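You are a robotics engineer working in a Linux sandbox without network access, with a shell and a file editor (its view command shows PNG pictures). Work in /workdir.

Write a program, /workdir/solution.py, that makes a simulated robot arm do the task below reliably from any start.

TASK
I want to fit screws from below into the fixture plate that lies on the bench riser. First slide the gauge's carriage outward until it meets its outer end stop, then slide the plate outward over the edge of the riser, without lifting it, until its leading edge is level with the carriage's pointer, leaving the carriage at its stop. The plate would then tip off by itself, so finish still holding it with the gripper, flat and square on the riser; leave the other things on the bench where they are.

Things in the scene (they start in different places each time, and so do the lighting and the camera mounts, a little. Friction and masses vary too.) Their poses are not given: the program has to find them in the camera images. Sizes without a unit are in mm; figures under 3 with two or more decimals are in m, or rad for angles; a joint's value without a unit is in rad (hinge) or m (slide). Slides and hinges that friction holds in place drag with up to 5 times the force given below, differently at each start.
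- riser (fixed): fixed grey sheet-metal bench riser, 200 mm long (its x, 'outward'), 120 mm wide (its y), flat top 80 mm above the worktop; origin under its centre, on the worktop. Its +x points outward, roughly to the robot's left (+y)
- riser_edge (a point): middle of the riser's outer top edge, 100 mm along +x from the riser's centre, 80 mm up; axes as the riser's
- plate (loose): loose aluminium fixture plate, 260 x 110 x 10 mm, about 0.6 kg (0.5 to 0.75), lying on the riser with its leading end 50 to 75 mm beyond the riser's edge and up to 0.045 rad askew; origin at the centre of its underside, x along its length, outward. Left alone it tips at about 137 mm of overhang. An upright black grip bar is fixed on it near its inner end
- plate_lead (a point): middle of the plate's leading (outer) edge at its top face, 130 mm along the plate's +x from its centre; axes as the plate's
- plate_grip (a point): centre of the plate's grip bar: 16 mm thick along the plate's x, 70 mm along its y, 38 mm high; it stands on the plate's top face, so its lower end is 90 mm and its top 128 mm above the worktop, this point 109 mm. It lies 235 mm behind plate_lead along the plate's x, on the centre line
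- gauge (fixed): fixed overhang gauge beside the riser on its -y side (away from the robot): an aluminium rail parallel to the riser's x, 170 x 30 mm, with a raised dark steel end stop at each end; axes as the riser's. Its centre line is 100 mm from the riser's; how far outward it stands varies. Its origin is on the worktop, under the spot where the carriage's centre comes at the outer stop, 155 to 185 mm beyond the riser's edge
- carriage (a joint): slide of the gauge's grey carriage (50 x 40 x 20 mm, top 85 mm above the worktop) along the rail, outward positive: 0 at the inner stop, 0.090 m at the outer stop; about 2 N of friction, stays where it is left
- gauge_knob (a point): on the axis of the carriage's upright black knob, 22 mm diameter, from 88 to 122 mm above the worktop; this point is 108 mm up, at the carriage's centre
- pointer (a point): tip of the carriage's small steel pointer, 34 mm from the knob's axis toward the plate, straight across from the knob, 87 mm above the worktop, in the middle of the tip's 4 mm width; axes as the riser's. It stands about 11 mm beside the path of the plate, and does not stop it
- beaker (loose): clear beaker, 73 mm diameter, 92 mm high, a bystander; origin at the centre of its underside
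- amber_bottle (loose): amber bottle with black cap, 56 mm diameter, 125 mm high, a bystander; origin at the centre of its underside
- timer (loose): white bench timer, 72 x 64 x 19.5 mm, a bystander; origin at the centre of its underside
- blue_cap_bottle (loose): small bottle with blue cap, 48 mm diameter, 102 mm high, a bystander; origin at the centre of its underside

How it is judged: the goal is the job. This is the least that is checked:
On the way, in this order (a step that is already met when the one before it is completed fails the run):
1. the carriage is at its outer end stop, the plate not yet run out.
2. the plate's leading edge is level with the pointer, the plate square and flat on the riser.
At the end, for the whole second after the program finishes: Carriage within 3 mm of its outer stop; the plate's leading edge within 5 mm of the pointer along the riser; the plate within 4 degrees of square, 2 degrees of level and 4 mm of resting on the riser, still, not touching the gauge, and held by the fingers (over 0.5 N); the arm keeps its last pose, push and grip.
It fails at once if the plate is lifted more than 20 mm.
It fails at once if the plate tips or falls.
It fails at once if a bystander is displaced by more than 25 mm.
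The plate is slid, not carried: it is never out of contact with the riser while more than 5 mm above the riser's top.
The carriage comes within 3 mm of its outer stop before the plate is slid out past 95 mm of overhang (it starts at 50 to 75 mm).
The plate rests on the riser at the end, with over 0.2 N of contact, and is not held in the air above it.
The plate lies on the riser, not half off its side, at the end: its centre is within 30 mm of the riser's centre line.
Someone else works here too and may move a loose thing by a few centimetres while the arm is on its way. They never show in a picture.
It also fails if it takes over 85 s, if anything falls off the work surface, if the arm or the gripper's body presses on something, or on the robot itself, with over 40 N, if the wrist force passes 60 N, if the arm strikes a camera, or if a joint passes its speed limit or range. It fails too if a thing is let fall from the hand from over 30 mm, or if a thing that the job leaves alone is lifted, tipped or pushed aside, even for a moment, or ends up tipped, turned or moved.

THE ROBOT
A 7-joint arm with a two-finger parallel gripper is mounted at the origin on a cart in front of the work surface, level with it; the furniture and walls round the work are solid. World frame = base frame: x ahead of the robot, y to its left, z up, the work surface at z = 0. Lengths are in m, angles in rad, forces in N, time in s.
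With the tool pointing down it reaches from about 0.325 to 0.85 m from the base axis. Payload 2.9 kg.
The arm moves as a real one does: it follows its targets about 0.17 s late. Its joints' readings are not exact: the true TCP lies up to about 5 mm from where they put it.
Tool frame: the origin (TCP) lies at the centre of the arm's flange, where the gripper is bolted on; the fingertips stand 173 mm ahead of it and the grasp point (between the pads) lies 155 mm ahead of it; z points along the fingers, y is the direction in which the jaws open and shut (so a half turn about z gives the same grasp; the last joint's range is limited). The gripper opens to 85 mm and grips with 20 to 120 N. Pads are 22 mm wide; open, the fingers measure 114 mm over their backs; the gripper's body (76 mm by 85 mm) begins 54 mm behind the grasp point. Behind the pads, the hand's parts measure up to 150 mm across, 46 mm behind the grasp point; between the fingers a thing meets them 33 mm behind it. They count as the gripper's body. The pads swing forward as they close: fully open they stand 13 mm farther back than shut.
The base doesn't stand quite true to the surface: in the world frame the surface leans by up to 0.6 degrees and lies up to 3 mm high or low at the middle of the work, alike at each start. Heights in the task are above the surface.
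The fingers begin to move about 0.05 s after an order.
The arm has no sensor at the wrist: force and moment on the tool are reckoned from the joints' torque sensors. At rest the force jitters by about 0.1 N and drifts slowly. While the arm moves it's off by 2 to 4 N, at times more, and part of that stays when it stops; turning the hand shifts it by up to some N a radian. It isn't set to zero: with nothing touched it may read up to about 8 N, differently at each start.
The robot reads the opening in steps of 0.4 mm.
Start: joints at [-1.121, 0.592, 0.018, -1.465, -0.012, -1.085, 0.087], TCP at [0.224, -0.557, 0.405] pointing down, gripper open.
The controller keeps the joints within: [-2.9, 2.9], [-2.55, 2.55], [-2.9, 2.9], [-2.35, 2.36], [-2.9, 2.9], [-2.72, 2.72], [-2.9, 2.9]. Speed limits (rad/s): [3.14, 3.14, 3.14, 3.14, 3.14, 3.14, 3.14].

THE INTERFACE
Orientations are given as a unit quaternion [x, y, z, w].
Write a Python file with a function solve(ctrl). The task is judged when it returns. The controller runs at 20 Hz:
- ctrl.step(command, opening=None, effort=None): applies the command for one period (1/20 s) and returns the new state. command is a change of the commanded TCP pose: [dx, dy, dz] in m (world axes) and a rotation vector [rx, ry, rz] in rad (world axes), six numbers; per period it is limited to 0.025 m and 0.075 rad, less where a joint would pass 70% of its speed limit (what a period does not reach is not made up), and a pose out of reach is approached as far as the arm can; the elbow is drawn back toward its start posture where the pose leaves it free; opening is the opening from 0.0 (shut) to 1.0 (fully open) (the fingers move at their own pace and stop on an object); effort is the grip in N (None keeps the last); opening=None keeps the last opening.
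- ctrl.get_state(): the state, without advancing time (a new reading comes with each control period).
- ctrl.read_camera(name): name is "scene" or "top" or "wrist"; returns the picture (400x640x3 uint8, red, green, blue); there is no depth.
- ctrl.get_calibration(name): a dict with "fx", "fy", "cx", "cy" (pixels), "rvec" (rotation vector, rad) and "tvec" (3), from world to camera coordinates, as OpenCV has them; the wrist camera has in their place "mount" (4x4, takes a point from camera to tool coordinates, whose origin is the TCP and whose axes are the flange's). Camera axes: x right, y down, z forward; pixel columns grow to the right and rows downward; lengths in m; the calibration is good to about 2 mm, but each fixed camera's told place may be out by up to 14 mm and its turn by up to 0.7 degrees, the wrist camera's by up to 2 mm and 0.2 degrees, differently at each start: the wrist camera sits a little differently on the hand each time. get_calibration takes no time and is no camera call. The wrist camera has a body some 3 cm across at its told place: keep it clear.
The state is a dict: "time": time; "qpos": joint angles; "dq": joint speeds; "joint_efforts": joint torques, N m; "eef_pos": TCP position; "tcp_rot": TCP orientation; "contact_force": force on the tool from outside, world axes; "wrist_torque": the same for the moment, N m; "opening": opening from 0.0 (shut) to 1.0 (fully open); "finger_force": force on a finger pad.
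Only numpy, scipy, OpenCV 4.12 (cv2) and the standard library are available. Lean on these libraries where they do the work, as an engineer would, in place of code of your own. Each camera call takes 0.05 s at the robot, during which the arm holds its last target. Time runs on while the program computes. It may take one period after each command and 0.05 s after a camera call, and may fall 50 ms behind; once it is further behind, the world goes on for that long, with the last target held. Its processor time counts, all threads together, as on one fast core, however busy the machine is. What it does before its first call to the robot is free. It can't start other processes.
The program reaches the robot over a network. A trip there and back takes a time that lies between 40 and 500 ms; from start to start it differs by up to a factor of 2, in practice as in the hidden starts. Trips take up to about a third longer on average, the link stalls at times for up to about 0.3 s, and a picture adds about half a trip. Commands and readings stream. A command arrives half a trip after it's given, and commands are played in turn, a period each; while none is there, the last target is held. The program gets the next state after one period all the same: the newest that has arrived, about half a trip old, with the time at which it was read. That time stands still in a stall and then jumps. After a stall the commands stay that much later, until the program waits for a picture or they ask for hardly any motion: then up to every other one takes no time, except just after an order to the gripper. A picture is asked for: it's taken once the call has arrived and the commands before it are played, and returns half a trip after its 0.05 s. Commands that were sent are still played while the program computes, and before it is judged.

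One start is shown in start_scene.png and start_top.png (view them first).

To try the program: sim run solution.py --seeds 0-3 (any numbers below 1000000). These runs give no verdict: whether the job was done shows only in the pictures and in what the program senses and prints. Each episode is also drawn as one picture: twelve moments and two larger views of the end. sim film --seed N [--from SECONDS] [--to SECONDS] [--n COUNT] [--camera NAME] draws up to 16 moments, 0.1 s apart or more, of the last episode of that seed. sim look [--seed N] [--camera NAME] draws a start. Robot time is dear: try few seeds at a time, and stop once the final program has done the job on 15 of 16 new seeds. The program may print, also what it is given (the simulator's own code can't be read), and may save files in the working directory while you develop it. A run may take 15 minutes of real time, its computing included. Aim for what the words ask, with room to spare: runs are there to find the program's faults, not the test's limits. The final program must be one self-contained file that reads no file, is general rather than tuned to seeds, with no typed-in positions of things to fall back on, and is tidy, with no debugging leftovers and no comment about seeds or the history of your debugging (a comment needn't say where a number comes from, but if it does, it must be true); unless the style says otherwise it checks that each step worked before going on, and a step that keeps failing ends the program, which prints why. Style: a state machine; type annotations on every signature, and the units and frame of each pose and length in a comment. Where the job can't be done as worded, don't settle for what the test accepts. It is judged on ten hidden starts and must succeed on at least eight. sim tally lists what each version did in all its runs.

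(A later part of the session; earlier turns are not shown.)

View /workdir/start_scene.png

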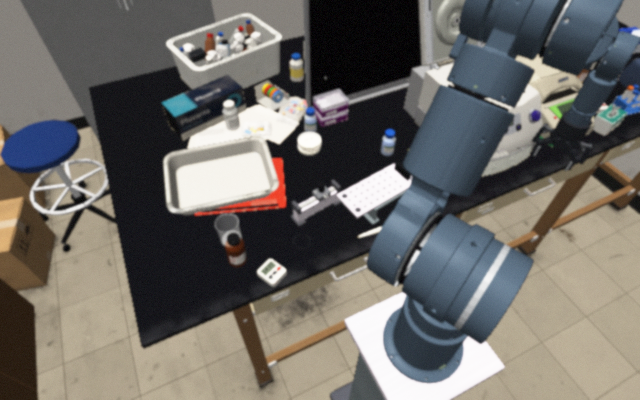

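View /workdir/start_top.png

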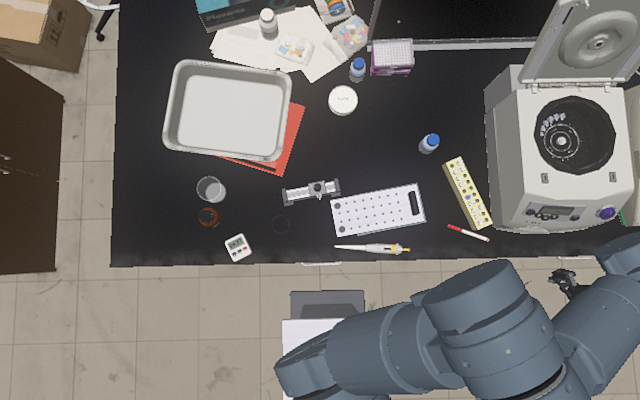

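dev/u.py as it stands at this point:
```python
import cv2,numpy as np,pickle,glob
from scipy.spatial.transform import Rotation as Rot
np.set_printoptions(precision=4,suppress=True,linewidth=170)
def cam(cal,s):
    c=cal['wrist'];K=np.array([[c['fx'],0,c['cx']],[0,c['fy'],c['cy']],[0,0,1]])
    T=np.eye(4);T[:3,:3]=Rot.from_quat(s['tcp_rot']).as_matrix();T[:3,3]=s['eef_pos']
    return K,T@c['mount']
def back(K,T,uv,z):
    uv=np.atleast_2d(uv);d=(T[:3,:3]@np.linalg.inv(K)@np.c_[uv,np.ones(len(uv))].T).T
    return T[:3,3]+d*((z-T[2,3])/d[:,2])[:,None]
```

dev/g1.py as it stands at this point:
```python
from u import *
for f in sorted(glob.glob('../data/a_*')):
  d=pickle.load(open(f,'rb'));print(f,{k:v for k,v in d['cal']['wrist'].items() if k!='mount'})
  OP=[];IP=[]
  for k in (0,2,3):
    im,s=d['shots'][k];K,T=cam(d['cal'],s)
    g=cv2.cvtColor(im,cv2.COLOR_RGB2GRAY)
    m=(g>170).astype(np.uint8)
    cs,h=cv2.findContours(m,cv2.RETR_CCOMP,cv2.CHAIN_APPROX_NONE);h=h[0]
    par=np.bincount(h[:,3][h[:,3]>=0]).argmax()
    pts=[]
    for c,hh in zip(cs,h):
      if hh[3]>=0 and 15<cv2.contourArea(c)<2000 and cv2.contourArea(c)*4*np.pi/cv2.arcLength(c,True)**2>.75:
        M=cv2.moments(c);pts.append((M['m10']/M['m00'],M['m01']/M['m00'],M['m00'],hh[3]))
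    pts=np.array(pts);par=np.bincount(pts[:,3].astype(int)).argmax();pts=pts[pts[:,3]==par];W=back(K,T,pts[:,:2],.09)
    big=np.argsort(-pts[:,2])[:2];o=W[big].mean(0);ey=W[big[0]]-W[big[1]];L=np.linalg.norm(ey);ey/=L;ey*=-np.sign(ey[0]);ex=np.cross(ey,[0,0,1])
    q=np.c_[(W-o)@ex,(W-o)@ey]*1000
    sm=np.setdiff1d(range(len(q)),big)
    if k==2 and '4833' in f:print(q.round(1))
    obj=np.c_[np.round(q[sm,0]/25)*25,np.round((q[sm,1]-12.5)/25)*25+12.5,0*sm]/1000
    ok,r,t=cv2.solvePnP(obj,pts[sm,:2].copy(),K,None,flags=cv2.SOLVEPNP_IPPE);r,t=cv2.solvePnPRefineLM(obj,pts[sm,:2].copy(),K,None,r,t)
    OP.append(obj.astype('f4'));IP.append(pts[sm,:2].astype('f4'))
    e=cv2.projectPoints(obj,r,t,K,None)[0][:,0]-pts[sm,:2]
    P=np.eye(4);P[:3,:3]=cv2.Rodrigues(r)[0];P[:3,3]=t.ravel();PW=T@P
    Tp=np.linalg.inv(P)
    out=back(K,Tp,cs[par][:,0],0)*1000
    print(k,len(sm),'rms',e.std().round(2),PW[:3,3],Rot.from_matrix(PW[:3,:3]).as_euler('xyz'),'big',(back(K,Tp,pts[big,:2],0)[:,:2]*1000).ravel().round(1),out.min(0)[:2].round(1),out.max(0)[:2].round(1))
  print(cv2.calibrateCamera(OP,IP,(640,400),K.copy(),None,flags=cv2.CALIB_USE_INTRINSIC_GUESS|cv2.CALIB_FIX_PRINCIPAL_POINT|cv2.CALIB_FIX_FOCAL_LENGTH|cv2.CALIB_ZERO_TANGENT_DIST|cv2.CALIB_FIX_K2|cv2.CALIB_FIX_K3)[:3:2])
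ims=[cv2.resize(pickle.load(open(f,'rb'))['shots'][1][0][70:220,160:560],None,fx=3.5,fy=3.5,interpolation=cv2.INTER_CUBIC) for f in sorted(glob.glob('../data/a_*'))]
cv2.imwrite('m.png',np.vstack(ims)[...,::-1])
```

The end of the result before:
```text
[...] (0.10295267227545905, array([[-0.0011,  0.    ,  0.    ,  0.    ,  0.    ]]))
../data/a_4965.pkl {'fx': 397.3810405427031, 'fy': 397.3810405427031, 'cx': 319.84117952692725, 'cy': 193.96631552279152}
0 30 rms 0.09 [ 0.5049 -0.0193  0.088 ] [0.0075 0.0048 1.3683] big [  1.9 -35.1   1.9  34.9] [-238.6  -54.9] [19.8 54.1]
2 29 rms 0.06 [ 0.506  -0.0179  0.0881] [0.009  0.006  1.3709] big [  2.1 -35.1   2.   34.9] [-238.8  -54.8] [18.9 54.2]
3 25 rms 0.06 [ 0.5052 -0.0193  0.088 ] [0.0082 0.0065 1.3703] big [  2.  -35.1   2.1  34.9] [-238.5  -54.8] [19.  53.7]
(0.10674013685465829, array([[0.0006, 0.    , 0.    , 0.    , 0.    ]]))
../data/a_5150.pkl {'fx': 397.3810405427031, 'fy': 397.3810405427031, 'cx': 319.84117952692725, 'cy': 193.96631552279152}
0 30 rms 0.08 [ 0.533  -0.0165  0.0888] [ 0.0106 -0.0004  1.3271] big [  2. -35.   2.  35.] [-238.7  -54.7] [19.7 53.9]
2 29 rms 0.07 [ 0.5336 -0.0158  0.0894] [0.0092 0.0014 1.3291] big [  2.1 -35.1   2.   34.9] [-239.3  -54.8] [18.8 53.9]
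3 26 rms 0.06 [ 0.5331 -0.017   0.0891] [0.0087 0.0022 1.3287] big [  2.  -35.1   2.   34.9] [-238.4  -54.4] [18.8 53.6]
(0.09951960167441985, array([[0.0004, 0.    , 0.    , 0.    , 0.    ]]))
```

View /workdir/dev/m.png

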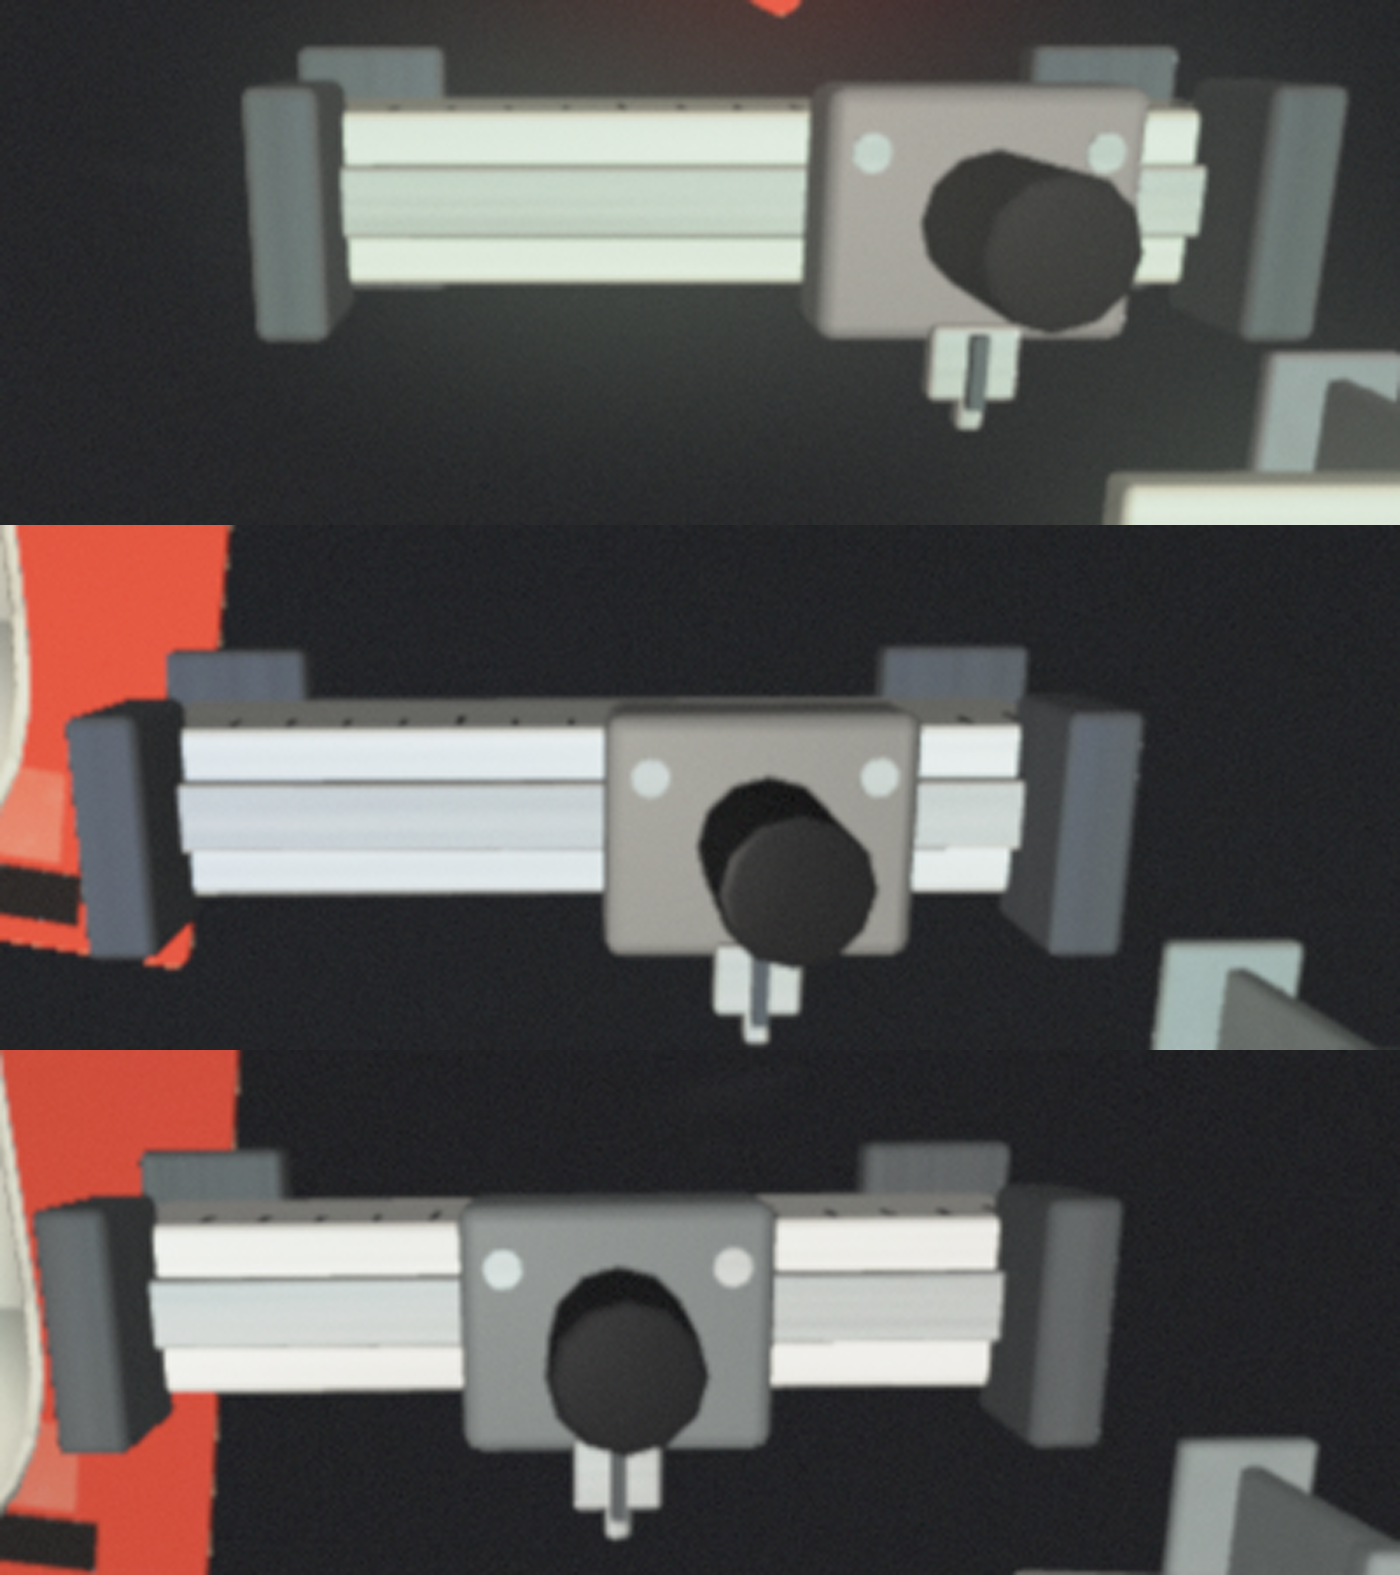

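```bash
cd /workdir/dev; cat > g2.py <<'E'
from u import *
PW={'4833':([0.4722,0.0667,0.0883],[0.0098,0.0009,1.7487]),'4965':([0.5049,-0.0193,0.088],[0.0075,0.0048,1.3683]),'5150':([0.533,-0.0165,0.0888],[0.0106,-0.0004,1.3271])}
for f,(p,e) in PW.items():
  d=pickle.load(open(f'../data/a_{f}.pkl','rb'));P=np.eye(4);P[:3,:3]=Rot.from_euler('xyz',e).as_matrix();P[:3,3]=p
  for z in (.06,.065,.07):
   for k in (0,1):
    im,s=d['shots'][k];K,T=cam(d['cal'],s);M=np.linalg.inv(T)@P;r=.00025
    H=K@np.c_[M[:3,0]*r,M[:3,1]*r,(M@[-.05,-.15,z-.09,1])[:3]]
    g=cv2.warpPerspective(im[...,1],H,(1000,320),flags=cv2.WARP_INVERSE_MAP|1)
    n,l,st,_=cv2.connectedComponentsWithStats((g>185).astype('u1'))
    st=[s for s in st[1:] if s[4]>2000 and s[0]+s[2]<990 and s[1]>0];b=max(st,key=lambda s:s[4]);x=b[0]+b[2]//2
    col=g[:,x-20:x+20].mean(1);ys=np.where(col>140)[0];y1=ys.max();y0=np.where(col>165)[0].min()
    row=g[y1-22:y1-8].mean(0);xs=np.where(row[:b[0]+b[2]+20]>140)[0]
    print(f,z,k,'y',y0/4-150,y1/4-150,(y1-y0+1)/4,'x',xs.min()/4-50,xs.max()/4-50,(np.ptp(xs)+1)/4)
d=pickle.load(open(f'../data/a_5150.pkl','rb'))
for s in d['log'][60:90:2]+d['log'][110:135:2]+d['log'][168:190]:print(s['time'],s['eef_pos'],s['qpos'],s['joint_efforts'][:4].round(1))
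print([s['time'] for _,s in d['shots']])
E
python3 g2.py
```

```text
4833 0.06 0 y -112.0 -83.25 29.0 x 2.0 148.25 146.5
4833 0.06 1 y -112.75 -83.5 29.5 x 1.25 147.75 146.75
4833 0.065 0 y -111.75 -83.25 28.75 x 2.25 146.25 144.25
4833 0.065 1 y -113.0 -84.25 29.0 x 3.5 147.0 143.75
4833 0.07 0 y -111.25 -83.25 28.25 x 2.25 144.25 142.25
4833 0.07 1 y -113.25 -85.25 28.25 x 5.75 146.0 140.5
4965 0.06 0 y -107.75 -78.5 29.5 x 22.5 166.5 144.25
4965 0.06 1 y -107.5 -78.5 29.25 x 21.0 166.75 146.0
4965 0.065 0 y -107.5 -78.75 29.0 x 22.25 164.25 142.25
4965 0.065 1 y -108.25 -79.75 28.75 x 22.5 165.5 143.25
4965 0.07 0 y -107.5 -79.0 28.75 x 21.75 161.75 140.25
4965 0.07 1 y -108.75 -81.0 28.0 x 24.25 164.25 140.25
5150 0.06 0 y -105.5 -76.5 29.25 x 59.0 167.5 108.75
5150 0.06 1 y -105.75 -76.75 29.25 x 57.25 167.25 110.25
5150 0.065 0 y -105.25 -76.5 29.0 x 62.25 165.0 103.0
5150 0.065 1 y -106.5 -77.75 29.0 x 58.25 165.75 107.75
5150 0.07 0 y -105.25 -76.75 28.75 x 60.25 162.5 102.5
5150 0.07 1 y -107.0 -79.0 28.25 x 55.75 164.25 108.75
3.3917 [ 0.5055 -0.1128  0.4406] [-0.2508  0.3574  0.1642 -1.7367 -0.0692 -1.0358  0.2678] [ 23.7 -10.   12.9  49.8]
3.475 [ 0.5146 -0.0997  0.4414] [-0.2282  0.3674  0.1721 -1.7187 -0.0745 -1.048   0.2734] [23.  -8.3 11.7 48.1]
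3.5833 [ 0.526  -0.0847  0.4404] [-0.203   0.3839  0.181  -1.695  -0.0799 -1.0615  0.2782] [ 22.8 -26.3   9.4  45.2]
3.7 [ 0.5349 -0.0724  0.4389] [-0.1811  0.3992  0.1858 -1.675  -0.0835 -1.0726  0.2808] [ 22.8 -35.1   9.4  46. ]
3.7833 [ 0.5395 -0.0658  0.4388] [-0.1681  0.4067  0.1866 -1.6633 -0.0851 -1.0789  0.2814] [ 23.9 -33.2  10.5  45.8]
3.875 [ 0.5436 -0.0596  0.4392] [-0.1556  0.4128  0.1865 -1.6521 -0.0857 -1.0843  0.2814] [ 23.5 -31.1   3.9  45.8]
3.9917 [ 0.5477 -0.0527  0.4397] [-0.1425  0.4187  0.1865 -1.6411 -0.0857 -1.0892  0.2814] [ 22.3 -29.8 -17.   45.5]
4.0583 [ 0.5494 -0.0497  0.4398] [-0.136   0.4214  0.1854 -1.6364 -0.0856 -1.091   0.2814] [ 20.3 -30.8 -23.2  45.4]
4.1917 [ 0.5502 -0.05    0.4403] [-0.1266  0.4253  0.1738 -1.6298 -0.0858 -1.0934  0.2766] [ 22.5 -30.5 -17.7  45.5]
4.2833 [ 0.5503 -0.0507  0.4406] [-0.1212  0.4273  0.1657 -1.6266 -0.0848 -1.0941  0.2734] [ 23.1 -29.8 -17.6  45.1]
4.3917 [ 0.5502 -0.0502  0.4404] [-0.1152  0.4294  0.1574 -1.6235 -0.0783 -1.0947  0.2699] [ 23.3 -30.1 -17.7  46.4]
4.4833 [ 0.5501 -0.0501  0.4404] [-0.1104  0.4311  0.1507 -1.621  -0.0747 -1.095   0.267 ] [ 23.4 -30.  -17.7  46.1]
5.5333 [ 0.55   -0.0499  0.4402] [-0.0858  0.4403  0.116  -1.6083 -0.0576 -1.0965  0.2525] [ 22.9 -32.6 -17.3  46.1]
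5.6333 [ 0.55   -0.0499  0.4402] [-0.0858  0.4403  0.1159 -1.6083 -0.0575 -1.0965  0.2525] [ 22.9 -32.7 -17.3  46.1]
5.7167 [ 0.55   -0.0499  0.4402] [-0.0858  0.4403  0.1159 -1.6083 -0.0575 -1.0965  0.2525] [ 22.9 -32.9 -17.3  46.1]
6.825 [0.5867 0.0063 0.3706] [ 0.0263  0.5823  0.0978 -1.5778 -0.0633 -0.9886  0.3506] [ 24.7 -39.5 -19.4  46.4]
6.9333 [0.5938 0.0164 0.3587] [ 0.0432  0.6084  0.0979 -1.5677 -0.068  -0.9711  0.3693] [ 23.5 -39.5 -19.9  44.6]
7.0417 [0.5999 0.0257 0.3474] [ 0.0583  0.6329  0.0981 -1.5573 -0.0715 -0.9569  0.3851] [ 22.5 -51.6 -21.7  44.5]
7.15 [0.6046 0.033  0.3384] [ 0.0702  0.6526  0.0976 -1.5484 -0.0735 -0.9467  0.3966] [ 20.3 -59.4 -22.5  43.6]
7.2583 [0.6075 0.0368 0.3332] [ 0.078   0.665   0.095  -1.5417 -0.0741 -0.9406  0.4032] [ 20.7 -62.2 -22.   42.8]
7.3333 [0.6087 0.0384 0.3314] [ 0.0816  0.6696  0.0933 -1.5386 -0.0741 -0.9383  0.4053] [ 21.6 -60.1 -21.1  43.3]
7.4417 [0.6096 0.039  0.331 ] [ 0.0849  0.672   0.0905 -1.536  -0.0741 -0.9371  0.4058] [ 22.9 -52.9 -20.6  43.2]
7.5417 [0.6099 0.0389 0.3314] [ 0.0868  0.6726  0.0877 -1.5345 -0.0741 -0.9369  0.4058] [ 22.9 -47.5 -20.9  42.7]
7.65 [0.6101 0.0387 0.3315] [ 0.0887  0.6734  0.0849 -1.5332 -0.0741 -0.9369  0.4058] [ 22.6 -47.  -21.5  42.5]
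8.225 [0.6099 0.0398 0.3303] [ 0.0969  0.6783  0.0729 -1.528  -0.0594 -0.9369  0.3959] [ 21.6 -49.  -21.6  41.9]
8.35 [0.6098 0.0398 0.3303] [ 0.0971  0.6784  0.0726 -1.5279 -0.059  -0.9369  0.3955] [ 22.2 -48.4 -21.7  42.1]
8.4583 [0.6098 0.0398 0.3302] [ 0.0971  0.6784  0.0725 -1.5279 -0.0588 -0.9369  0.3954] [ 22.2 -48.4 -21.6  42. ]
8.5583 [0.6098 0.0398 0.3303] [ 0.0971  0.6784  0.0725 -1.5279 -0.0588 -0.9369  0.3954] [ 22.3 -48.3 -21.8  42.1]
10.2417 [ 0.5106 -0.1655  0.3308] [-0.2132  0.5831 -0.0177 -1.731   0.0099 -0.8264 -0.0259] [ -19.2 -122.3  -19.8    9.2]
10.2917 [ 0.5084 -0.1699  0.3307] [-0.2214  0.5826 -0.0189 -1.7327  0.011  -0.8254 -0.0361] [ -18.5 -123.   -20.     9.2]
10.3667 [ 0.5057 -0.1751  0.3305] [-0.231   0.5822 -0.0206 -1.7344  0.0125 -0.8244 -0.0485] [ -17.8 -123.3  -19.6    9.4]
10.4083 [ 0.5046 -0.1773  0.3304] [-0.235   0.5822 -0.0214 -1.735   0.0132 -0.824  -0.0538] [ -18.4 -124.1  -20.5    9.5]
10.4667 [ 0.5035 -0.1796  0.3303] [-0.2389  0.5822 -0.0225 -1.7355  0.0142 -0.8236 -0.0596] [ -19.  -123.8  -21.2    9.4]
10.5167 [ 0.5028 -0.1809  0.3303] [-0.241   0.5822 -0.0234 -1.7357  0.015  -0.8234 -0.0632] [ -19.3 -122.7  -21.1   10. ]
10.55 [ 0.5026 -0.1814  0.3303] [-0.2418  0.5822 -0.0239 -1.7357  0.0154 -0.8234 -0.065 ] [ -19.5 -121.4  -20.9   10. ]
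10.6 [ 0.5023 -0.182   0.3304] [-0.2423  0.5822 -0.0247 -1.7356  0.0161 -0.8233 -0.0669] [ -20.4 -119.2  -21.1   10.2]
10.6667 [ 0.502  -0.1822  0.3305] [-0.2422  0.5822 -0.0257 -1.7357  0.017  -0.8233 -0.0687] [ -19.1 -115.8  -21.4   10.8]
10.7083 [ 0.5019 -0.1823  0.3305] [-0.2422  0.5822 -0.0262 -1.7356  0.0175 -0.8233 -0.0695] [ -17.  -113.5  -21.7   11.7]
10.7667 [ 0.5016 -0.1827  0.3306] [-0.2423  0.5822 -0.0272 -1.7357  0.0181 -0.8233 -0.0703] [ -13.9 -110.2  -21.5   13.4]
10.8167 [ 0.5014 -0.1829  0.3306] [-0.2423  0.5822 -0.028  -1.7357  0.0187 -0.8233 -0.0709] [ -10.9 -106.6  -21.1   14.6]
10.8667 [ 0.5012 -0.1832  0.3307] [-0.2422  0.5822 -0.0288 -1.7356  0.0192 -0.8233 -0.0715] [  -7.8 -103.   -21.3   16.3]
10.9083 [ 0.501  -0.1834  0.3307] [-0.2422  0.5821 -0.0294 -1.7356  0.0197 -0.8233 -0.0719] [  -4.9 -100.   -21.6   17.7]
11.4083 [ 0.4999 -0.1838  0.3311] [-0.2394  0.5821 -0.0354 -1.7356  0.0242 -0.8233 -0.0758] [ 23.  -51.  -20.9  42.9]
11.4583 [ 0.5    -0.1834  0.3311] [-0.2386  0.5822 -0.0355 -1.7357  0.0243 -0.8233 -0.0759] [ 23.3 -45.8 -20.9  45.1]
11.55 [ 0.5007 -0.183   0.3313] [-0.2376  0.5822 -0.0356 -1.7345  0.0244 -0.8233 -0.0759] [ 23.1 -36.4 -21.   42.8]
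11.6 [ 0.5013 -0.183   0.3318] [-0.2372  0.5821 -0.0356 -1.7332  0.0244 -0.8233 -0.076 ] [ 23.3 -30.8 -21.1  41. ]
11.65 [ 0.5016 -0.183   0.332 ] [-0.237   0.5821 -0.0357 -1.7325  0.0244 -0.8233 -0.076 ] [ 23.3 -28.  -20.9  41. ]
11.7083 [ 0.5018 -0.183   0.3318] [-0.2367  0.5827 -0.0358 -1.7321  0.0244 -0.8233 -0.076 ] [ 23.1 -33.9 -20.8  40.9]
11.7583 [ 0.5018 -0.1829  0.3312] [-0.2367  0.5839 -0.0358 -1.7321  0.0244 -0.8233 -0.076 ] [ 24.4 -37.1 -20.7  41.3]
11.8083 [ 0.5017 -0.1829  0.3306] [-0.2365  0.5849 -0.0359 -1.7321  0.0244 -0.8233 -0.076 ] [ 24.9 -40.1 -21.6  41.5]
[5.0583, 8.1667, 11.4, 13.6]
```

```bash
cd /workdir; cat > solution.py <<'E'
"""Run the gauge's carriage to its outer stop, then slide the plate out to its pointer and hold it.

Units are m, rad, N and s. A pose is a 4x4 matrix taking points of a thing's frame to another frame.
Frames:
  world  the robot's base frame
  tool   origin at the flange (TCP), z along the fingers, the jaws open along y
  plate  origin at the centre of the plate's TOP face, x outward, z up
  gauge  origin on the worktop under the carriage's centre at its outer stop,
         x outward, y toward the riser, z normal to the worktop
"""
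from __future__ import annotations

from collections import Counter
from dataclasses import dataclass
from enum import Enum, auto
from typing import Any, Callable

import cv2
import numpy as np
from numpy.typing import ArrayLike
from scipy.ndimage import gaussian_filter1d, map_coordinates
from scipy.sparse.csgraph import connected_components
from scipy.spatial.transform import Rotation

Array = np.ndarray

# Plate: m, plate frame.
PLATE_LENGTH, PLATE_WIDTH = 0.260, 0.110
LEAD_X = 0.130
BAR_X, BAR_THICKNESS, BAR_WIDTH = -0.105, 0.016, 0.070
BAR_GRASP_Z = 0.024
HOLE_PITCH, HOLE_DIAMETER = 0.025, 0.006
FIRST_HOLE = (-0.065, -0.0375)      # innermost hole of the row next to the gauge
HOLE_COLUMNS, HOLE_ROWS = 8, 4      # counts

# Gauge and riser: m, gauge frame.
PLATE_TOP_Z = 0.090
RISER_Y = 0.100
RAIL_Z, RAIL_HALF_WIDTH = 0.060, 0.015
RAIL_INNER_X, RAIL_OUTER_X = -0.118, 0.028      # where the bright rail meets the end stops
STOP_TOP_Z = 0.082
CARRIAGE_LENGTH, CARRIAGE_WIDTH, CARRIAGE_TRAVEL = 0.050, 0.040, 0.090
POINTER_Y, POINTER_Z = 0.034, 0.087
KNOB_RADIUS, KNOB_GRASP_Z = 0.011, 0.113

# Robot.
PERIOD = 0.05               # s
GRASP_DEPTH = 0.155         # m, tool z of the grasp point
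STROKE = 0.085              # m, between the open pads
KNOB_GAP = 0.040            # m, between the pads while they straddle the knob
PUSH_EFFORT = 20.0          # N
HOLD_EFFORT = 35.0          # N
SURVEY_Z, LOOK_Z = 0.46, 0.335      # m, TCP above the worktop
MAX_VISITS = 4              # to any one state


class Failure(Exception):
    """A step cannot be completed; the message says why."""


# ---------------------------------------------------------------- geometry

def pose(x: float = 0.0, y: float = 0.0, z: float = 0.0, yaw: float = 0.0) -> Array:
    """Pose shifted by x, y, z (m, parent frame) and turned by yaw (rad) about z."""
    return pose_from([x, y, z], Rotation.from_euler("z", yaw))


def pose_from(position: ArrayLike, rotation: Rotation) -> Array:
    """Pose from a position (m) and a rotation, both in the parent frame."""
    matrix = np.eye(4)
    matrix[:3, :3], matrix[:3, 3] = rotation.as_matrix(), np.ravel(position)
    return matrix


def transform(frame: Array, points: ArrayLike) -> Array:
    """Take points (m, last axis xyz) from a frame to its parent."""
    return np.asarray(points) @ frame[:3, :3].T + frame[:3, 3]


def relative(frame: Array, thing: Array) -> Array:
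    """Pose of a thing in a frame, from the world poses (m) of both."""
    return np.linalg.inv(frame) @ thing


def yaw_of(frame: Array) -> float:
    """Heading (rad) of a frame's x axis in its parent."""
    return float(np.arctan2(frame[1, 0], frame[0, 0]))


def tool_at(spot: Array) -> Array:
    """Tool pose that puts the grasp point on a spot (both m, world), pointing down the spot's z.

    The jaws open along the spot's x and the camera is on its -y side.
    """
    axes = Rotation.from_matrix([[0, -1, 0], [-1, 0, 0], [0, 0, -1]])
    return spot @ pose_from([0, 0, GRASP_DEPTH], axes)


# ---------------------------------------------------------------- vision

@dataclass
class View:
    """One picture and the camera that took it."""

    image: Array        # darkest colour channel, so that coloured things count as dark
    matrix: Array       # intrinsics, pixels
    camera: Array       # camera pose: m, world

    def project(self, frame: Array, points: ArrayLike) -> Array:
        """Pixels (column, row) of points (m) given in a frame (m, world)."""
        rays = transform(relative(self.camera, frame), points) @ self.matrix.T
        return rays[..., :2] / rays[..., 2:]

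    def unproject(self, frame: Array, pixels: Array) -> Array:
        """Where pixels' rays meet the xy plane of a frame (m, world): x, y in m, that frame."""
        eye = relative(frame, self.camera)
        rays = np.c_[pixels, np.ones(len(pixels))] @ np.linalg.inv(self.matrix).T @ eye[:3, :3].T
        return eye[:2, 3] - rays[:, :2] * eye[2, 3] / rays[:, 2:]

    def sample(self, frame: Array, xs: Array, ys: Array) -> Array:
        """Brightness [y, x] on a grid (m) in the xy plane of a frame (m, world); 0 out of view."""
        x, y = np.meshgrid(xs, ys)
        pixels = self.project(frame, np.dstack([x, y, np.zeros_like(x)]))
        return map_coordinates(self.image, [pixels[..., 1], pixels[..., 0]], np.float32, order=1)


def plate_shade(x: Array, y: Array) -> Array:
    """Brightness (0 to 1) of the plate on the dark worktop, at x, y (m, plate frame)."""
    body = (abs(x) < PLATE_LENGTH / 2) & (abs(y) < PLATE_WIDTH / 2)
    bar = (abs(x - BAR_X) < BAR_THICKNESS / 2) & (abs(y) < BAR_WIDTH / 2)
    return np.select([bar, body], [0.1, 0.9], 0.1)


def carriage_shade(x: Array, y: Array) -> Array:
    """Brightness (0 to 1) of the carriage at x, y (m from the knob's axis, gauge axes)."""
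    knob = np.hypot(x, y) < KNOB_RADIUS
    screws = np.hypot(abs(x) - 0.018, y + 0.012) < 0.003
    body = (abs(x) < CARRIAGE_LENGTH / 2) & (abs(y) < CARRIAGE_WIDTH / 2)
    line = (abs(x) < 0.0012) & (y > 0.019) & (y < 0.031)
    pointer = (y > 0.018) & (((abs(x) < 0.007) & (y < 0.029)) | ((abs(x) < 0.002) & (y < POINTER_Y)))
    return np.select([knob, line, screws | pointer, body], [0.1, 0.4, 0.9, 0.55], 0.15)


def match(view: View, frame: Array, half_area: tuple[float, float],
          shade: Callable[[Array, Array], Array], extent: tuple[float, float, float, float],
          yaws: ArrayLike, cell: float) -> tuple[Array, float]:
    """Find a flat pattern in a frame's xy plane; return its pose (m, world) and its correlation.

    half_area (m) is searched round the frame's origin at each of the yaws (rad, that frame);
    extent is the pattern's x0, x1, y0, y1 (m, its own frame); cell is the resolution (m).
    """
    grid = np.meshgrid(np.arange(extent[0], extent[1], cell) + cell / 2,
                       np.arange(extent[2], extent[3], cell) + cell / 2)
    template = cv2.GaussianBlur(shade(*grid).astype(np.float32), (0, 0), 1.0)
    xs = np.arange(extent[0] - half_area[0], extent[1] + half_area[0], cell) + cell / 2
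    ys = np.arange(extent[2] - half_area[1], extent[3] + half_area[1], cell) + cell / 2
    found = []
    for yaw in yaws:
        turned = frame @ pose(yaw=yaw)
        scores = cv2.matchTemplate(view.sample(turned, xs, ys), template, cv2.TM_CCOEFF_NORMED)
        _, score, _, (column, row) = cv2.minMaxLoc(scores)
        found.append((turned @ pose(column * cell - half_area[0], row * cell - half_area[1]), score))
    return max(found, key=lambda candidate: candidate[1])


def spot_plate(view: View) -> Array | None:
    """Rough plate pose (m, world) from the top camera, anywhere in reach ahead of the robot."""
    ahead = pose(0.59, 0.0, PLATE_TOP_Z, np.pi / 2)     # m, world: the middle of the arm's reach
    plate, score = match(view, ahead, (0.36, 0.26), plate_shade, (-0.152, 0.152, -0.08, 0.08),
                         np.arange(-0.6, 0.61, 0.04), 0.004)
    return plate if score > 0.6 else None


def measure_plate(view: View, guess: Array) -> Array | None:
    """Plate pose (m, world) from its grid of holes; the guess gives height and rough heading."""
    settings = cv2.SimpleBlobDetector_Params()
    settings.minThreshold, settings.maxThreshold, settings.thresholdStep = 50, 240, 12
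    settings.minArea, settings.maxArea, settings.minDistBetweenBlobs = 12, 600, 5
    settings.minConvexity, settings.minInertiaRatio = 0.85, 0.4
    blobs = cv2.SimpleBlobDetector_create(settings).detect(view.image)
    if not blobs:
        return None
    pixels = np.array([blob.pt for blob in blobs])
    spots = view.unproject(guess, pixels) @ [1, 1j]     # m, x + iy in the guessed plate frame
    rims = view.unproject(guess, pixels + [[blob.size, 0] for blob in blobs]) @ [1, 1j]
    sized = abs(abs(rims - spots) - HOLE_DIAMETER) < 0.0025

    steps = spots[:, None] - spots
    adjacent = (abs(abs(steps) - HOLE_PITCH) < 0.002) & sized & sized[:, None]
    labels = connected_components(adjacent)[1]
    grid = labels == np.bincount(labels).argmax()
    if grid.sum() < 6:
        return None
    heading = np.angle(np.sum(steps[adjacent & grid] ** 4)) / 4
    cells = (spots[grid] - spots[grid][0]) * np.exp(-1j * heading) / HOLE_PITCH
    cells = np.round(np.c_[cells.real, cells.imag])
    cells -= cells.min(axis=0)
    if np.any(cells.max(axis=0) >= [HOLE_COLUMNS, HOLE_ROWS]):
        return None

    holes = np.c_[cells * HOLE_PITCH + FIRST_HOLE, np.zeros(len(cells))]    # m, plate frame
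    pixels = pixels[grid]
    start = relative(view.camera, guess)
    rvec, tvec = Rotation.from_matrix(start[:3, :3]).as_rotvec(), start[:3, 3].copy()
    while len(holes) >= 6:
        rvec, tvec = cv2.solvePnP(holes, pixels, view.matrix, None, rvec, tvec, True)[1:]
        plate = view.camera @ pose_from(tvec, Rotation.from_rotvec(rvec.ravel()))
        misfit = np.linalg.norm(view.project(plate, holes) - pixels, axis=1)
        if misfit.max() < 0.6:
            return plate if grid_is_anchored(view, plate) else None
        keep = misfit < misfit.max()
        holes, pixels = holes[keep], pixels[keep]
    return None


def grid_is_anchored(view: View, plate: Array) -> bool:
    """Whether the bar and the side edge are where a plate pose (m, world) puts them."""
    xs = np.linspace(-0.004, 0.004, 5)      # m, a small patch
    metal, bar, beside = (np.median(view.sample(plate, xs + x, xs + y)) for x, y in
                          [(-0.0525, -0.025), (BAR_X, -0.025), (-0.0525, -0.0725)])
    return bool(bar < 0.6 * metal and beside < 0.93 * metal)


def find_carriage(view: View, guess: Array, reach: tuple[float, float], yaws: ArrayLike,
                  cell: float) -> Array | None:
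    """Pose (m, world) of the worktop under the knob, within reach (m, x and y) of a guess at it."""
    top, score = match(view, guess @ pose(z=POINTER_Z), reach, carriage_shade,
                       (-0.024, 0.024, -0.018, 0.040), yaws, cell)
    return top @ pose(z=-POINTER_Z) if score > 0.5 else None


def falling_edge(profile: Array, places: Array) -> float | None:
    """Place (m, as the places) of the steepest drop in a brightness profile, if it is distinct."""
    slope = -gaussian_filter1d(profile, 2.0, order=1)
    peak = int(slope.argmax())
    if not 6 <= peak < len(profile) - 6 or profile[peak + 6] > 0.8 * profile[peak - 6] - 10:
        return None
    near = slice(peak - 4, peak + 5)
    return float(np.average(places[near], weights=np.maximum(slope[near] - slope[peak] / 2, 0)))


def measure_gauge(view: View, carriage: Array) -> Array | None:
    """Gauge pose (m, world) from the bright rail on either side of the carriage (m, world)."""
    rail = carriage @ pose(z=RAIL_Z)
    band = np.linspace(0.008, 0.012, 5)         # m, y: the flange on the plate's side
    along = np.arange(0.034, 0.130, 0.00025)    # m from the carriage's centre
    runs = {side: view.sample(rail, side * along, band).mean(axis=0) for side in (1, -1)}
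    white = max(np.median(run[:40]) for run in runs.values())
    lengths = {side: along[np.argmax(run < 0.7 * white)] for side, run in runs.items()}

    across = RAIL_HALF_WIDTH + np.arange(-0.007, 0.007, 0.00025)    # m, y
    xs = np.concatenate([side * np.arange(along[0], length - 0.004, 0.002)
                         for side, length in lengths.items()])
    edge = [(x, y) for x, profile in zip(xs, view.sample(rail, xs, across).T)
            if (y := falling_edge(profile, across)) is not None]
    if len(edge) < 15:
        return None
    dx, dy, x0, y0 = cv2.fitLine(np.float32(edge) * 1000, cv2.DIST_HUBER, 0.2, 0.01, 0.001).ravel()
    rail = rail @ pose(y=(y0 - x0 * dy / dx) / 1000 - RAIL_HALF_WIDTH, yaw=np.arctan(dy / dx))

    side = max(lengths, key=lengths.get)
    near_end = lengths[side] + np.arange(-0.005, 0.005, 0.00025)
    end = falling_edge(view.sample(rail, side * near_end, band).mean(axis=0), near_end)
    if end is None:
        return None
    to_go = side * end - (RAIL_OUTER_X if side > 0 else RAIL_INNER_X)   # m, carriage to outer stop
    if not -0.004 < to_go < CARRIAGE_TRAVEL + 0.004:
        return None
    return rail @ pose(to_go, z=-RAIL_Z)


def inner_stop_shift(view: View, gauge: Array) -> float | None:
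    """How far outward (m) of where a gauge pose (m, world) has it the inner stop is seen.

    For views from over the grip bar, where the stop's top edge stands against the bright rail.
    """
    shifts = np.arange(0.007, -0.007, -0.00025)
    rows = view.sample(gauge @ pose(RAIL_INNER_X, z=STOP_TOP_Z), shifts, np.linspace(0.010, 0.013, 5))
    return falling_edge(rows.mean(axis=0), shifts) if rows.min() > 0 else None


# ---------------------------------------------------------------- motion

class Arm:
    """The robot, with a record of the pose it has been commanded to."""

    def __init__(self, ctrl: Any) -> None:
        self.ctrl = ctrl
        self.state = ctrl.get_state()
        self.mount = np.asarray(ctrl.get_calibration("wrist")["mount"])     # camera pose: m, tool
        self.target = self.tool()       # commanded tool pose: m, world

    def tool(self) -> Array:
        """Measured tool pose (m, world)."""
        return pose_from(self.state["eef_pos"], Rotation.from_quat(self.state["tcp_rot"]))

    def gap(self) -> float:
        """Measured distance between the pads (m)."""
        return self.state["opening"] * STROKE

    def offset_to(self, goal: Array) -> Array:
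        """Shift (m) and rotation vector (rad), world axes, from the target to a goal (m, world)."""
        turn = Rotation.from_matrix(goal[:3, :3] @ self.target[:3, :3].T)
        return np.r_[goal[:3, 3] - self.target[:3, 3], turn.as_rotvec()]

    def step(self, command: Array) -> Array:
        """Move the target for one period (m, rad, world axes); return the force (N, world axes)."""
        self.state = self.ctrl.step(command)
        turned = Rotation.from_rotvec(command[3:]) * Rotation.from_matrix(self.target[:3, :3])
        self.target = pose_from(self.target[:3, 3] + command[:3], turned)
        return np.asarray(self.state["contact_force"])

    def path(self, goal: Array, speed: float, turn_rate: float = 0.6) -> Array:
        """Commands for a smooth, straight move to a goal (m, world) at mean m/s and rad/s."""
        offset = self.offset_to(goal)
        duration = max(np.linalg.norm(offset[:3]) / speed, np.linalg.norm(offset[3:]) / turn_rate)
        phase = np.linspace(0, np.pi, int((duration + 0.4) / PERIOD) + 1)
        return np.outer(np.diff(-np.cos(phase) / 2), offset)

    def move(self, goal: Array, speed: float = 0.18) -> None:
        """Move through free space to a tool pose (m, world) at a mean speed (m/s)."""
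        for command in self.path(goal, speed):
            self.step(command)

    def wait(self, duration: float) -> Array:
        """Hold the target for a duration (s); return the force at its end (N, world axes)."""
        forces = [self.step(np.zeros(6)) for _ in range(round(duration / PERIOD))]
        return np.mean(forces[-4:], axis=0)

    def set_jaws(self, gap: float, effort: float) -> None:
        """Order a distance between the pads (m) and a grip (N)."""
        self.state = self.ctrl.step(np.zeros(6), gap / STROKE, effort)

    def look(self, name: str = "wrist", settle: float = 0.5) -> View:
        """Come to rest for a time (s) and take a picture, which also brings the readings up to date."""
        self.wait(settle)
        image = np.ascontiguousarray(self.ctrl.read_camera(name).min(axis=2))
        self.state = self.ctrl.get_state()
        lens = self.ctrl.get_calibration(name)
        matrix = np.array([[lens["fx"], 0, lens["cx"]], [0, lens["fy"], lens["cy"]], [0, 0, 1]])
        if name == "wrist":
            return View(image, matrix, self.tool() @ self.mount)
        return View(image, matrix, np.linalg.inv(pose_from(lens["tvec"], Rotation.from_rotvec(lens["rvec"]))))

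    def look_from(self, spot: Array) -> View:
        """Take a picture with the wrist camera over a spot (m, world) and the TCP at its height."""
        self.move(tool_at(spot @ pose(z=-GRASP_DEPTH)) @ pose(-self.mount[0, 3], -self.mount[1, 3]))
        return self.look()


# ---------------------------------------------------------------- the job

class State(Enum):
    SPOT_PLATE = auto()
    SURVEY = auto()
    READ_GAUGE = auto()
    PUSH_CARRIAGE = auto()
    LOCATE_BAR = auto()
    STRADDLE_BAR = auto()
    GRIP_BAR = auto()
    SLIDE_PLATE = auto()
    CHECK_PLATE = auto()
    DONE = auto()


class Job:
    """The state machine: each state's method does one step, checks it and names the next state."""

    def __init__(self, ctrl: Any) -> None:
        self.arm = Arm(ctrl)
        self.plate = np.eye(4)          # pose: m, world
        self.gauge = np.eye(4)          # pose: m, world
        self.carriage_x = 0.0           # m, gauge frame; the pointer's too
        self.stop_felt = False
        self.unloaded = np.zeros(3)     # N, world axes: the force reading with nothing touched
        self.trouble = ""               # why the last step had to be repeated

    def run(self) -> None:
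        """Step through the states until done; raise Failure when one keeps failing."""
        visits: Counter[State] = Counter()
        state = State.SPOT_PLATE
        while state is not State.DONE:
            visits[state] += 1
            if visits[state] > MAX_VISITS:
                raise Failure(f"{state.name} tried {MAX_VISITS} times: {self.trouble}")
            state = getattr(self, state.name.lower())()

    def retry(self, state: State, trouble: str) -> State:
        """Note what is wrong and go back to a state."""
        self.trouble = trouble
        print(f"{trouble}; back to {state.name}")
        return state

    def plate_on_riser(self) -> Array:
        """The grip bar's foot (m, world), with its axes levelled to the riser's top."""
        bar = relative(self.gauge, self.plate @ pose(BAR_X))
        return self.gauge @ pose(*bar[:3, 3], yaw_of(bar))

    def spot_plate(self) -> State:
        """Find the plate roughly with the top camera."""
        plate = spot_plate(self.arm.look("top", PERIOD))
        if plate is None:
            return self.retry(State.SPOT_PLATE, "the top camera shows no plate")
        self.plate = plate
        return State.SURVEY

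    def survey(self) -> State:
        """From high up, measure the plate, whose top gives the bench's plane, and find the gauge."""
        view = self.arm.look_from(self.plate @ pose(0.11, -0.115, SURVEY_Z - PLATE_TOP_Z))
        plate = measure_plate(view, self.plate)
        if plate is None:
            return self.retry(State.SURVEY, "the plate's holes are not seen")
        self.plate = plate
        carriage = find_carriage(view, plate @ pose(0.19, -RISER_Y, -PLATE_TOP_Z), (0.12, 0.07),
                                 np.arange(-0.24, 0.25, 0.03), 0.001)
        if carriage is None:
            return self.retry(State.SURVEY, "the carriage is not seen")
        self.carriage_x = -CARRIAGE_TRAVEL / 2
        self.gauge = carriage @ pose(-self.carriage_x)
        return State.READ_GAUGE

    def read_gauge(self) -> State:
        """From close above, measure the rail and where the carriage stands on it."""
        view = self.arm.look_from(self.gauge @ pose(self.carriage_x, 0.006, LOOK_Z))
        rough = find_carriage(view, self.gauge @ pose(self.carriage_x), (0.09, 0.015),
                              np.arange(-0.12, 0.125, 0.015), 0.001)
        gauge = None if rough is None else measure_gauge(view, rough)
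        carriage = None if gauge is None else find_carriage(
            view, gauge @ pose(relative(gauge, rough)[0, 3]), (0.004, 0.003), [0.0], 0.00025)
        if carriage is None:
            return self.retry(State.READ_GAUGE, "the gauge is not made out")
        self.gauge, self.carriage_x = gauge, relative(gauge, carriage)[0, 3]
        if not self.stop_felt:
            return State.PUSH_CARRIAGE
        if self.carriage_x < -0.0015:
            return self.retry(State.PUSH_CARRIAGE,
                              f"the carriage is {-self.carriage_x * 1000:.1f} mm short of its stop")
        return State.LOCATE_BAR

    def push_carriage(self) -> State:
        """Straddle the knob and push it outward with the inner pad until the stop is felt."""
        arm, outward = self.arm, self.gauge[:3, 0]
        play = KNOB_GAP / 2 - KNOB_RADIUS       # m, between the centred knob and a pad
        arm.set_jaws(KNOB_GAP, PUSH_EFFORT)
        arm.move(tool_at(self.gauge @ pose(self.carriage_x, 0, KNOB_GRASP_Z + 0.045)))
        arm.move(tool_at(self.gauge @ pose(self.carriage_x, 0, KNOB_GRASP_Z)), 0.08)
        unloaded = arm.wait(0.3)
        arm.move(tool_at(self.gauge @ pose(play - 0.004, 0, KNOB_GRASP_Z)), 0.04)
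        for _ in range(180):
            if (unloaded - arm.step(np.r_[outward * 0.001 * PERIOD, 0, 0, 0])) @ outward > 22:
                self.stop_felt = True
                break
        arm.move(tool_at(self.gauge @ pose(0, 0, KNOB_GRASP_Z)), 0.04)
        arm.move(tool_at(self.gauge @ pose(0, 0, KNOB_GRASP_Z + 0.045)))
        self.carriage_x = 0.0
        return State.READ_GAUGE

    def locate_bar(self) -> State:
        """Measure the plate afresh from above its grip bar."""
        self.arm.set_jaws(STROKE, PUSH_EFFORT)
        self.arm.move(tool_at(self.plate_on_riser() @ pose(z=LOOK_Z - GRASP_DEPTH - PLATE_TOP_Z)))
        plate = measure_plate(self.arm.look(), self.plate)
        if plate is None:
            return self.retry(State.LOCATE_BAR, "the plate's holes are not seen")
        self.plate = plate
        return State.STRADDLE_BAR

    def straddle_bar(self) -> State:
        """Lower the open jaws round the bar and check that it is still there."""
        self.arm.move(tool_at(self.plate_on_riser() @ pose(z=BAR_GRASP_Z)), 0.06)
        plate = measure_plate(self.arm.look(), self.plate)
        if plate is None:
            return self.retry(State.LOCATE_BAR, "the plate's holes are not seen")
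        self.plate = plate
        return State.GRIP_BAR

    def grip_bar(self) -> State:
        arm = self.arm
        self.unloaded = arm.wait(0.2)
        arm.set_jaws(0.0, HOLD_EFFORT)
        self.plate = measure_plate(arm.look(settle=1.2), self.plate)
        return State.SLIDE_PLATE

    def slide_plate(self) -> State:
        arm = self.arm
        bar = self.plate_on_riser()
        goal = self.gauge @ pose(self.carriage_x - LEAD_X + BAR_X, RISER_Y, relative(self.gauge, bar)[2, 3])
        for command in arm.path(goal @ relative(bar, arm.target), 0.02, 0.05):
            arm.step(command)
        return State.CHECK_PLATE

    def check_plate(self) -> State:
        view = self.arm.look()
        self.plate = measure_plate(view, self.plate)
        print(inner_stop_shift(view, self.gauge))
        view = self.arm.look(settle=3.0)
        return State.DONE


def solve(ctrl: Any) -> None:
    """Do the job; on a failure, stop where the arm is, keeping any grip, and say why."""
    cv2.setNumThreads(1)
    try:
        Job(ctrl).run()
    except Failure as failure:
        print(f"Stopped: {failure}")
E
cat > dev/wrap.py <<'E'

_solve=solve
def solve(ctrl):
    import pickle,traceback
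    np.set_printoptions(precision=1,suppress=True,linewidth=200)
    rec=dict(cal={n:ctrl.get_calibration(n) for n in ['scene','top','wrist']},log=[],shots=[],marks=[])
    cur=['']; J=[None]
    class P:
        def __getattr__(s,k):return getattr(ctrl,k)
        def step(s,c,*a,**k):
            r=ctrl.step(c,*a,**k);rec['log'].append((cur[0],np.array(c),r,J[0].arm.target.copy()));return r
        def read_camera(s,n):
            im=ctrl.read_camera(n);j=J[0];rec['shots'].append((cur[0],n,im,ctrl.get_state(),j.plate.copy(),j.gauge.copy(),j.carriage_x));return im
    def wrap(name):
        f=getattr(Job,name)
        def g(self):
            cur[0]=name;J[0]=self;n0=len(rec['log']);r=f(self)
            L=relative(self.gauge,self.plate@pose(LEAD_X));s=self.arm.state
            rec['marks'].append((name,self.plate.copy(),self.gauge.copy(),self.carriage_x,self.unloaded.copy()))
            if name!='spot_plate':print(f"{s['time']:5.1f} {name:14s} car {self.carriage_x*1e3:.1f} lead",L[:3,3]*1e3,'mrad',Rotation.from_matrix(L[:3,:3]).as_euler('xyz')*1e3,'F',(s['contact_force']-self.unloaded)@self.gauge[:3,:3],f"gap {s['opening']*85:.1f} ff {s['finger_force']:.0f}")
            return r
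        setattr(Job,name,g)
    for st in State:
        if st.name!='DONE':wrap(st.name.lower())
    try:_solve(P())
    except Exception:print(traceback.format_exc())
    tag=int(abs(rec['cal']['top']['tvec'][0])*1e7)%100000
    print('tag',tag);pickle.dump(rec,open(f'data/r_{tag}.pkl','wb'))
E
cat > dev/go.sh <<'E'
cd /workdir; cat solution.py dev/wrap.py > dev/rec.py; sim run dev/rec.py --seeds $1
E
cat > dev/t0.py <<'E'
import sys;sys.path.insert(0,'..')
from u import *
import solution as S,time
om=S.match
def m(*a):
    r=om(*a);print('   score',round(r[1],2));return r
S.match=m
for f in sorted(glob.glob('../data/a_*')):
  d=pickle.load(open(f,'rb'));c=d['cal']['top']
  t=time.time()
  p=S.spot_plate(S.View(d['top'].min(2),np.array([[c['fx'],0,c['cx']],[0,c['fy'],c['cy']],[0,0,1]]),np.linalg.inv(S.pose_from(c['tvec'],Rot.from_rotvec(c['rvec'])))))
  print(f,p[:3,3],S.yaw_of(p),time.time()-t)
  V=[S.View(im.min(2),*cam(d['cal'],s)) for im,s in d['shots']]
  for k in (3,2,0):
    q=S.measure_plate(V[k],p);print(q[:3,3],Rot.from_matrix(q[:3,:3]).as_euler('xyz'))
  c=S.find_carriage(V[0],q@S.pose(.19,-.1,-.09),(.12,.07),np.arange(-.24,.25,.03),.001);print(c[:3,3],S.yaw_of(c))
  c=S.find_carriage(V[1],c,(.09,.015),np.arange(-.12,.125,.015),.001);print(c[:3,3],S.yaw_of(c))
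  g=S.measure_gauge(V[1],c);print(g is not None and (g[:3,3],S.yaw_of(g),S.relative(g,c)[:3,3]),time.time()-t)
E
cd dev; python3 t0.py
```

```text
   score 0.93
../data/a_4833.pkl [ 0.4849 -0.0254  0.09  ] 1.7707963267948972 0.09485769271850586
[ 0.4923 -0.0416  0.0892] [0.011  0.0022 1.7494]
[ 0.493  -0.0394  0.0888] [0.0118 0.0017 1.7521]
[ 0.4917 -0.0415  0.0885] [0.0113 0.0001 1.7484]
   score 0.92
[ 0.5596  0.1291 -0.0026] 1.7783694387827693
   score 0.8
[ 0.56    0.1261 -0.0026] 1.6883751700952088
(array([ 0.547 ,  0.2016, -0.0026]), 1.7456052440629917, array([-0.0766,  0.0003, -0.    ])) 0.21564245223999023
   score 0.91
../data/a_4965.pkl [ 0.4995 -0.1245  0.09  ] 1.3707963267948968 0.08744215965270996
[ 0.4833 -0.1271  0.0888] [0.0079 0.0075 1.3705]
[ 0.4841 -0.1257  0.0888] [0.0076 0.0064 1.3709]
[ 0.4828 -0.127   0.0884] [0.0076 0.0061 1.3687]
   score 0.89
[ 0.6117  0.0294 -0.0034] 1.4286776919616968
   score 0.81
[ 0.6106  0.0286 -0.0033] 1.3986781278169191
(array([ 0.6232,  0.0982, -0.0038]), 1.3993288342485417, array([-0.0707,  0.0006, -0.    ])) 0.20555663108825684
   score 0.91
../data/a_5150.pkl [ 0.5179 -0.1265  0.09  ] 1.3307963267948968 0.07356476783752441
[ 0.5067 -0.1238  0.0893] [0.0094 0.0028 1.3288]
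[ 0.5073 -0.1226  0.0896] [0.0091 0.0024 1.3293]
[ 0.5064 -0.1232  0.0887] [0.0088 0.0012 1.3274]
   score 0.86
[ 0.645   0.0478 -0.0023] 1.417381139744452
   score 0.86
[ 0.6439  0.047  -0.0023] 1.3723829014099045
(array([ 0.6548,  0.0972, -0.0024]), 1.3729822841781139, array([-0.0514,  0.0009,  0.    ])) 0.1820366382598877
```

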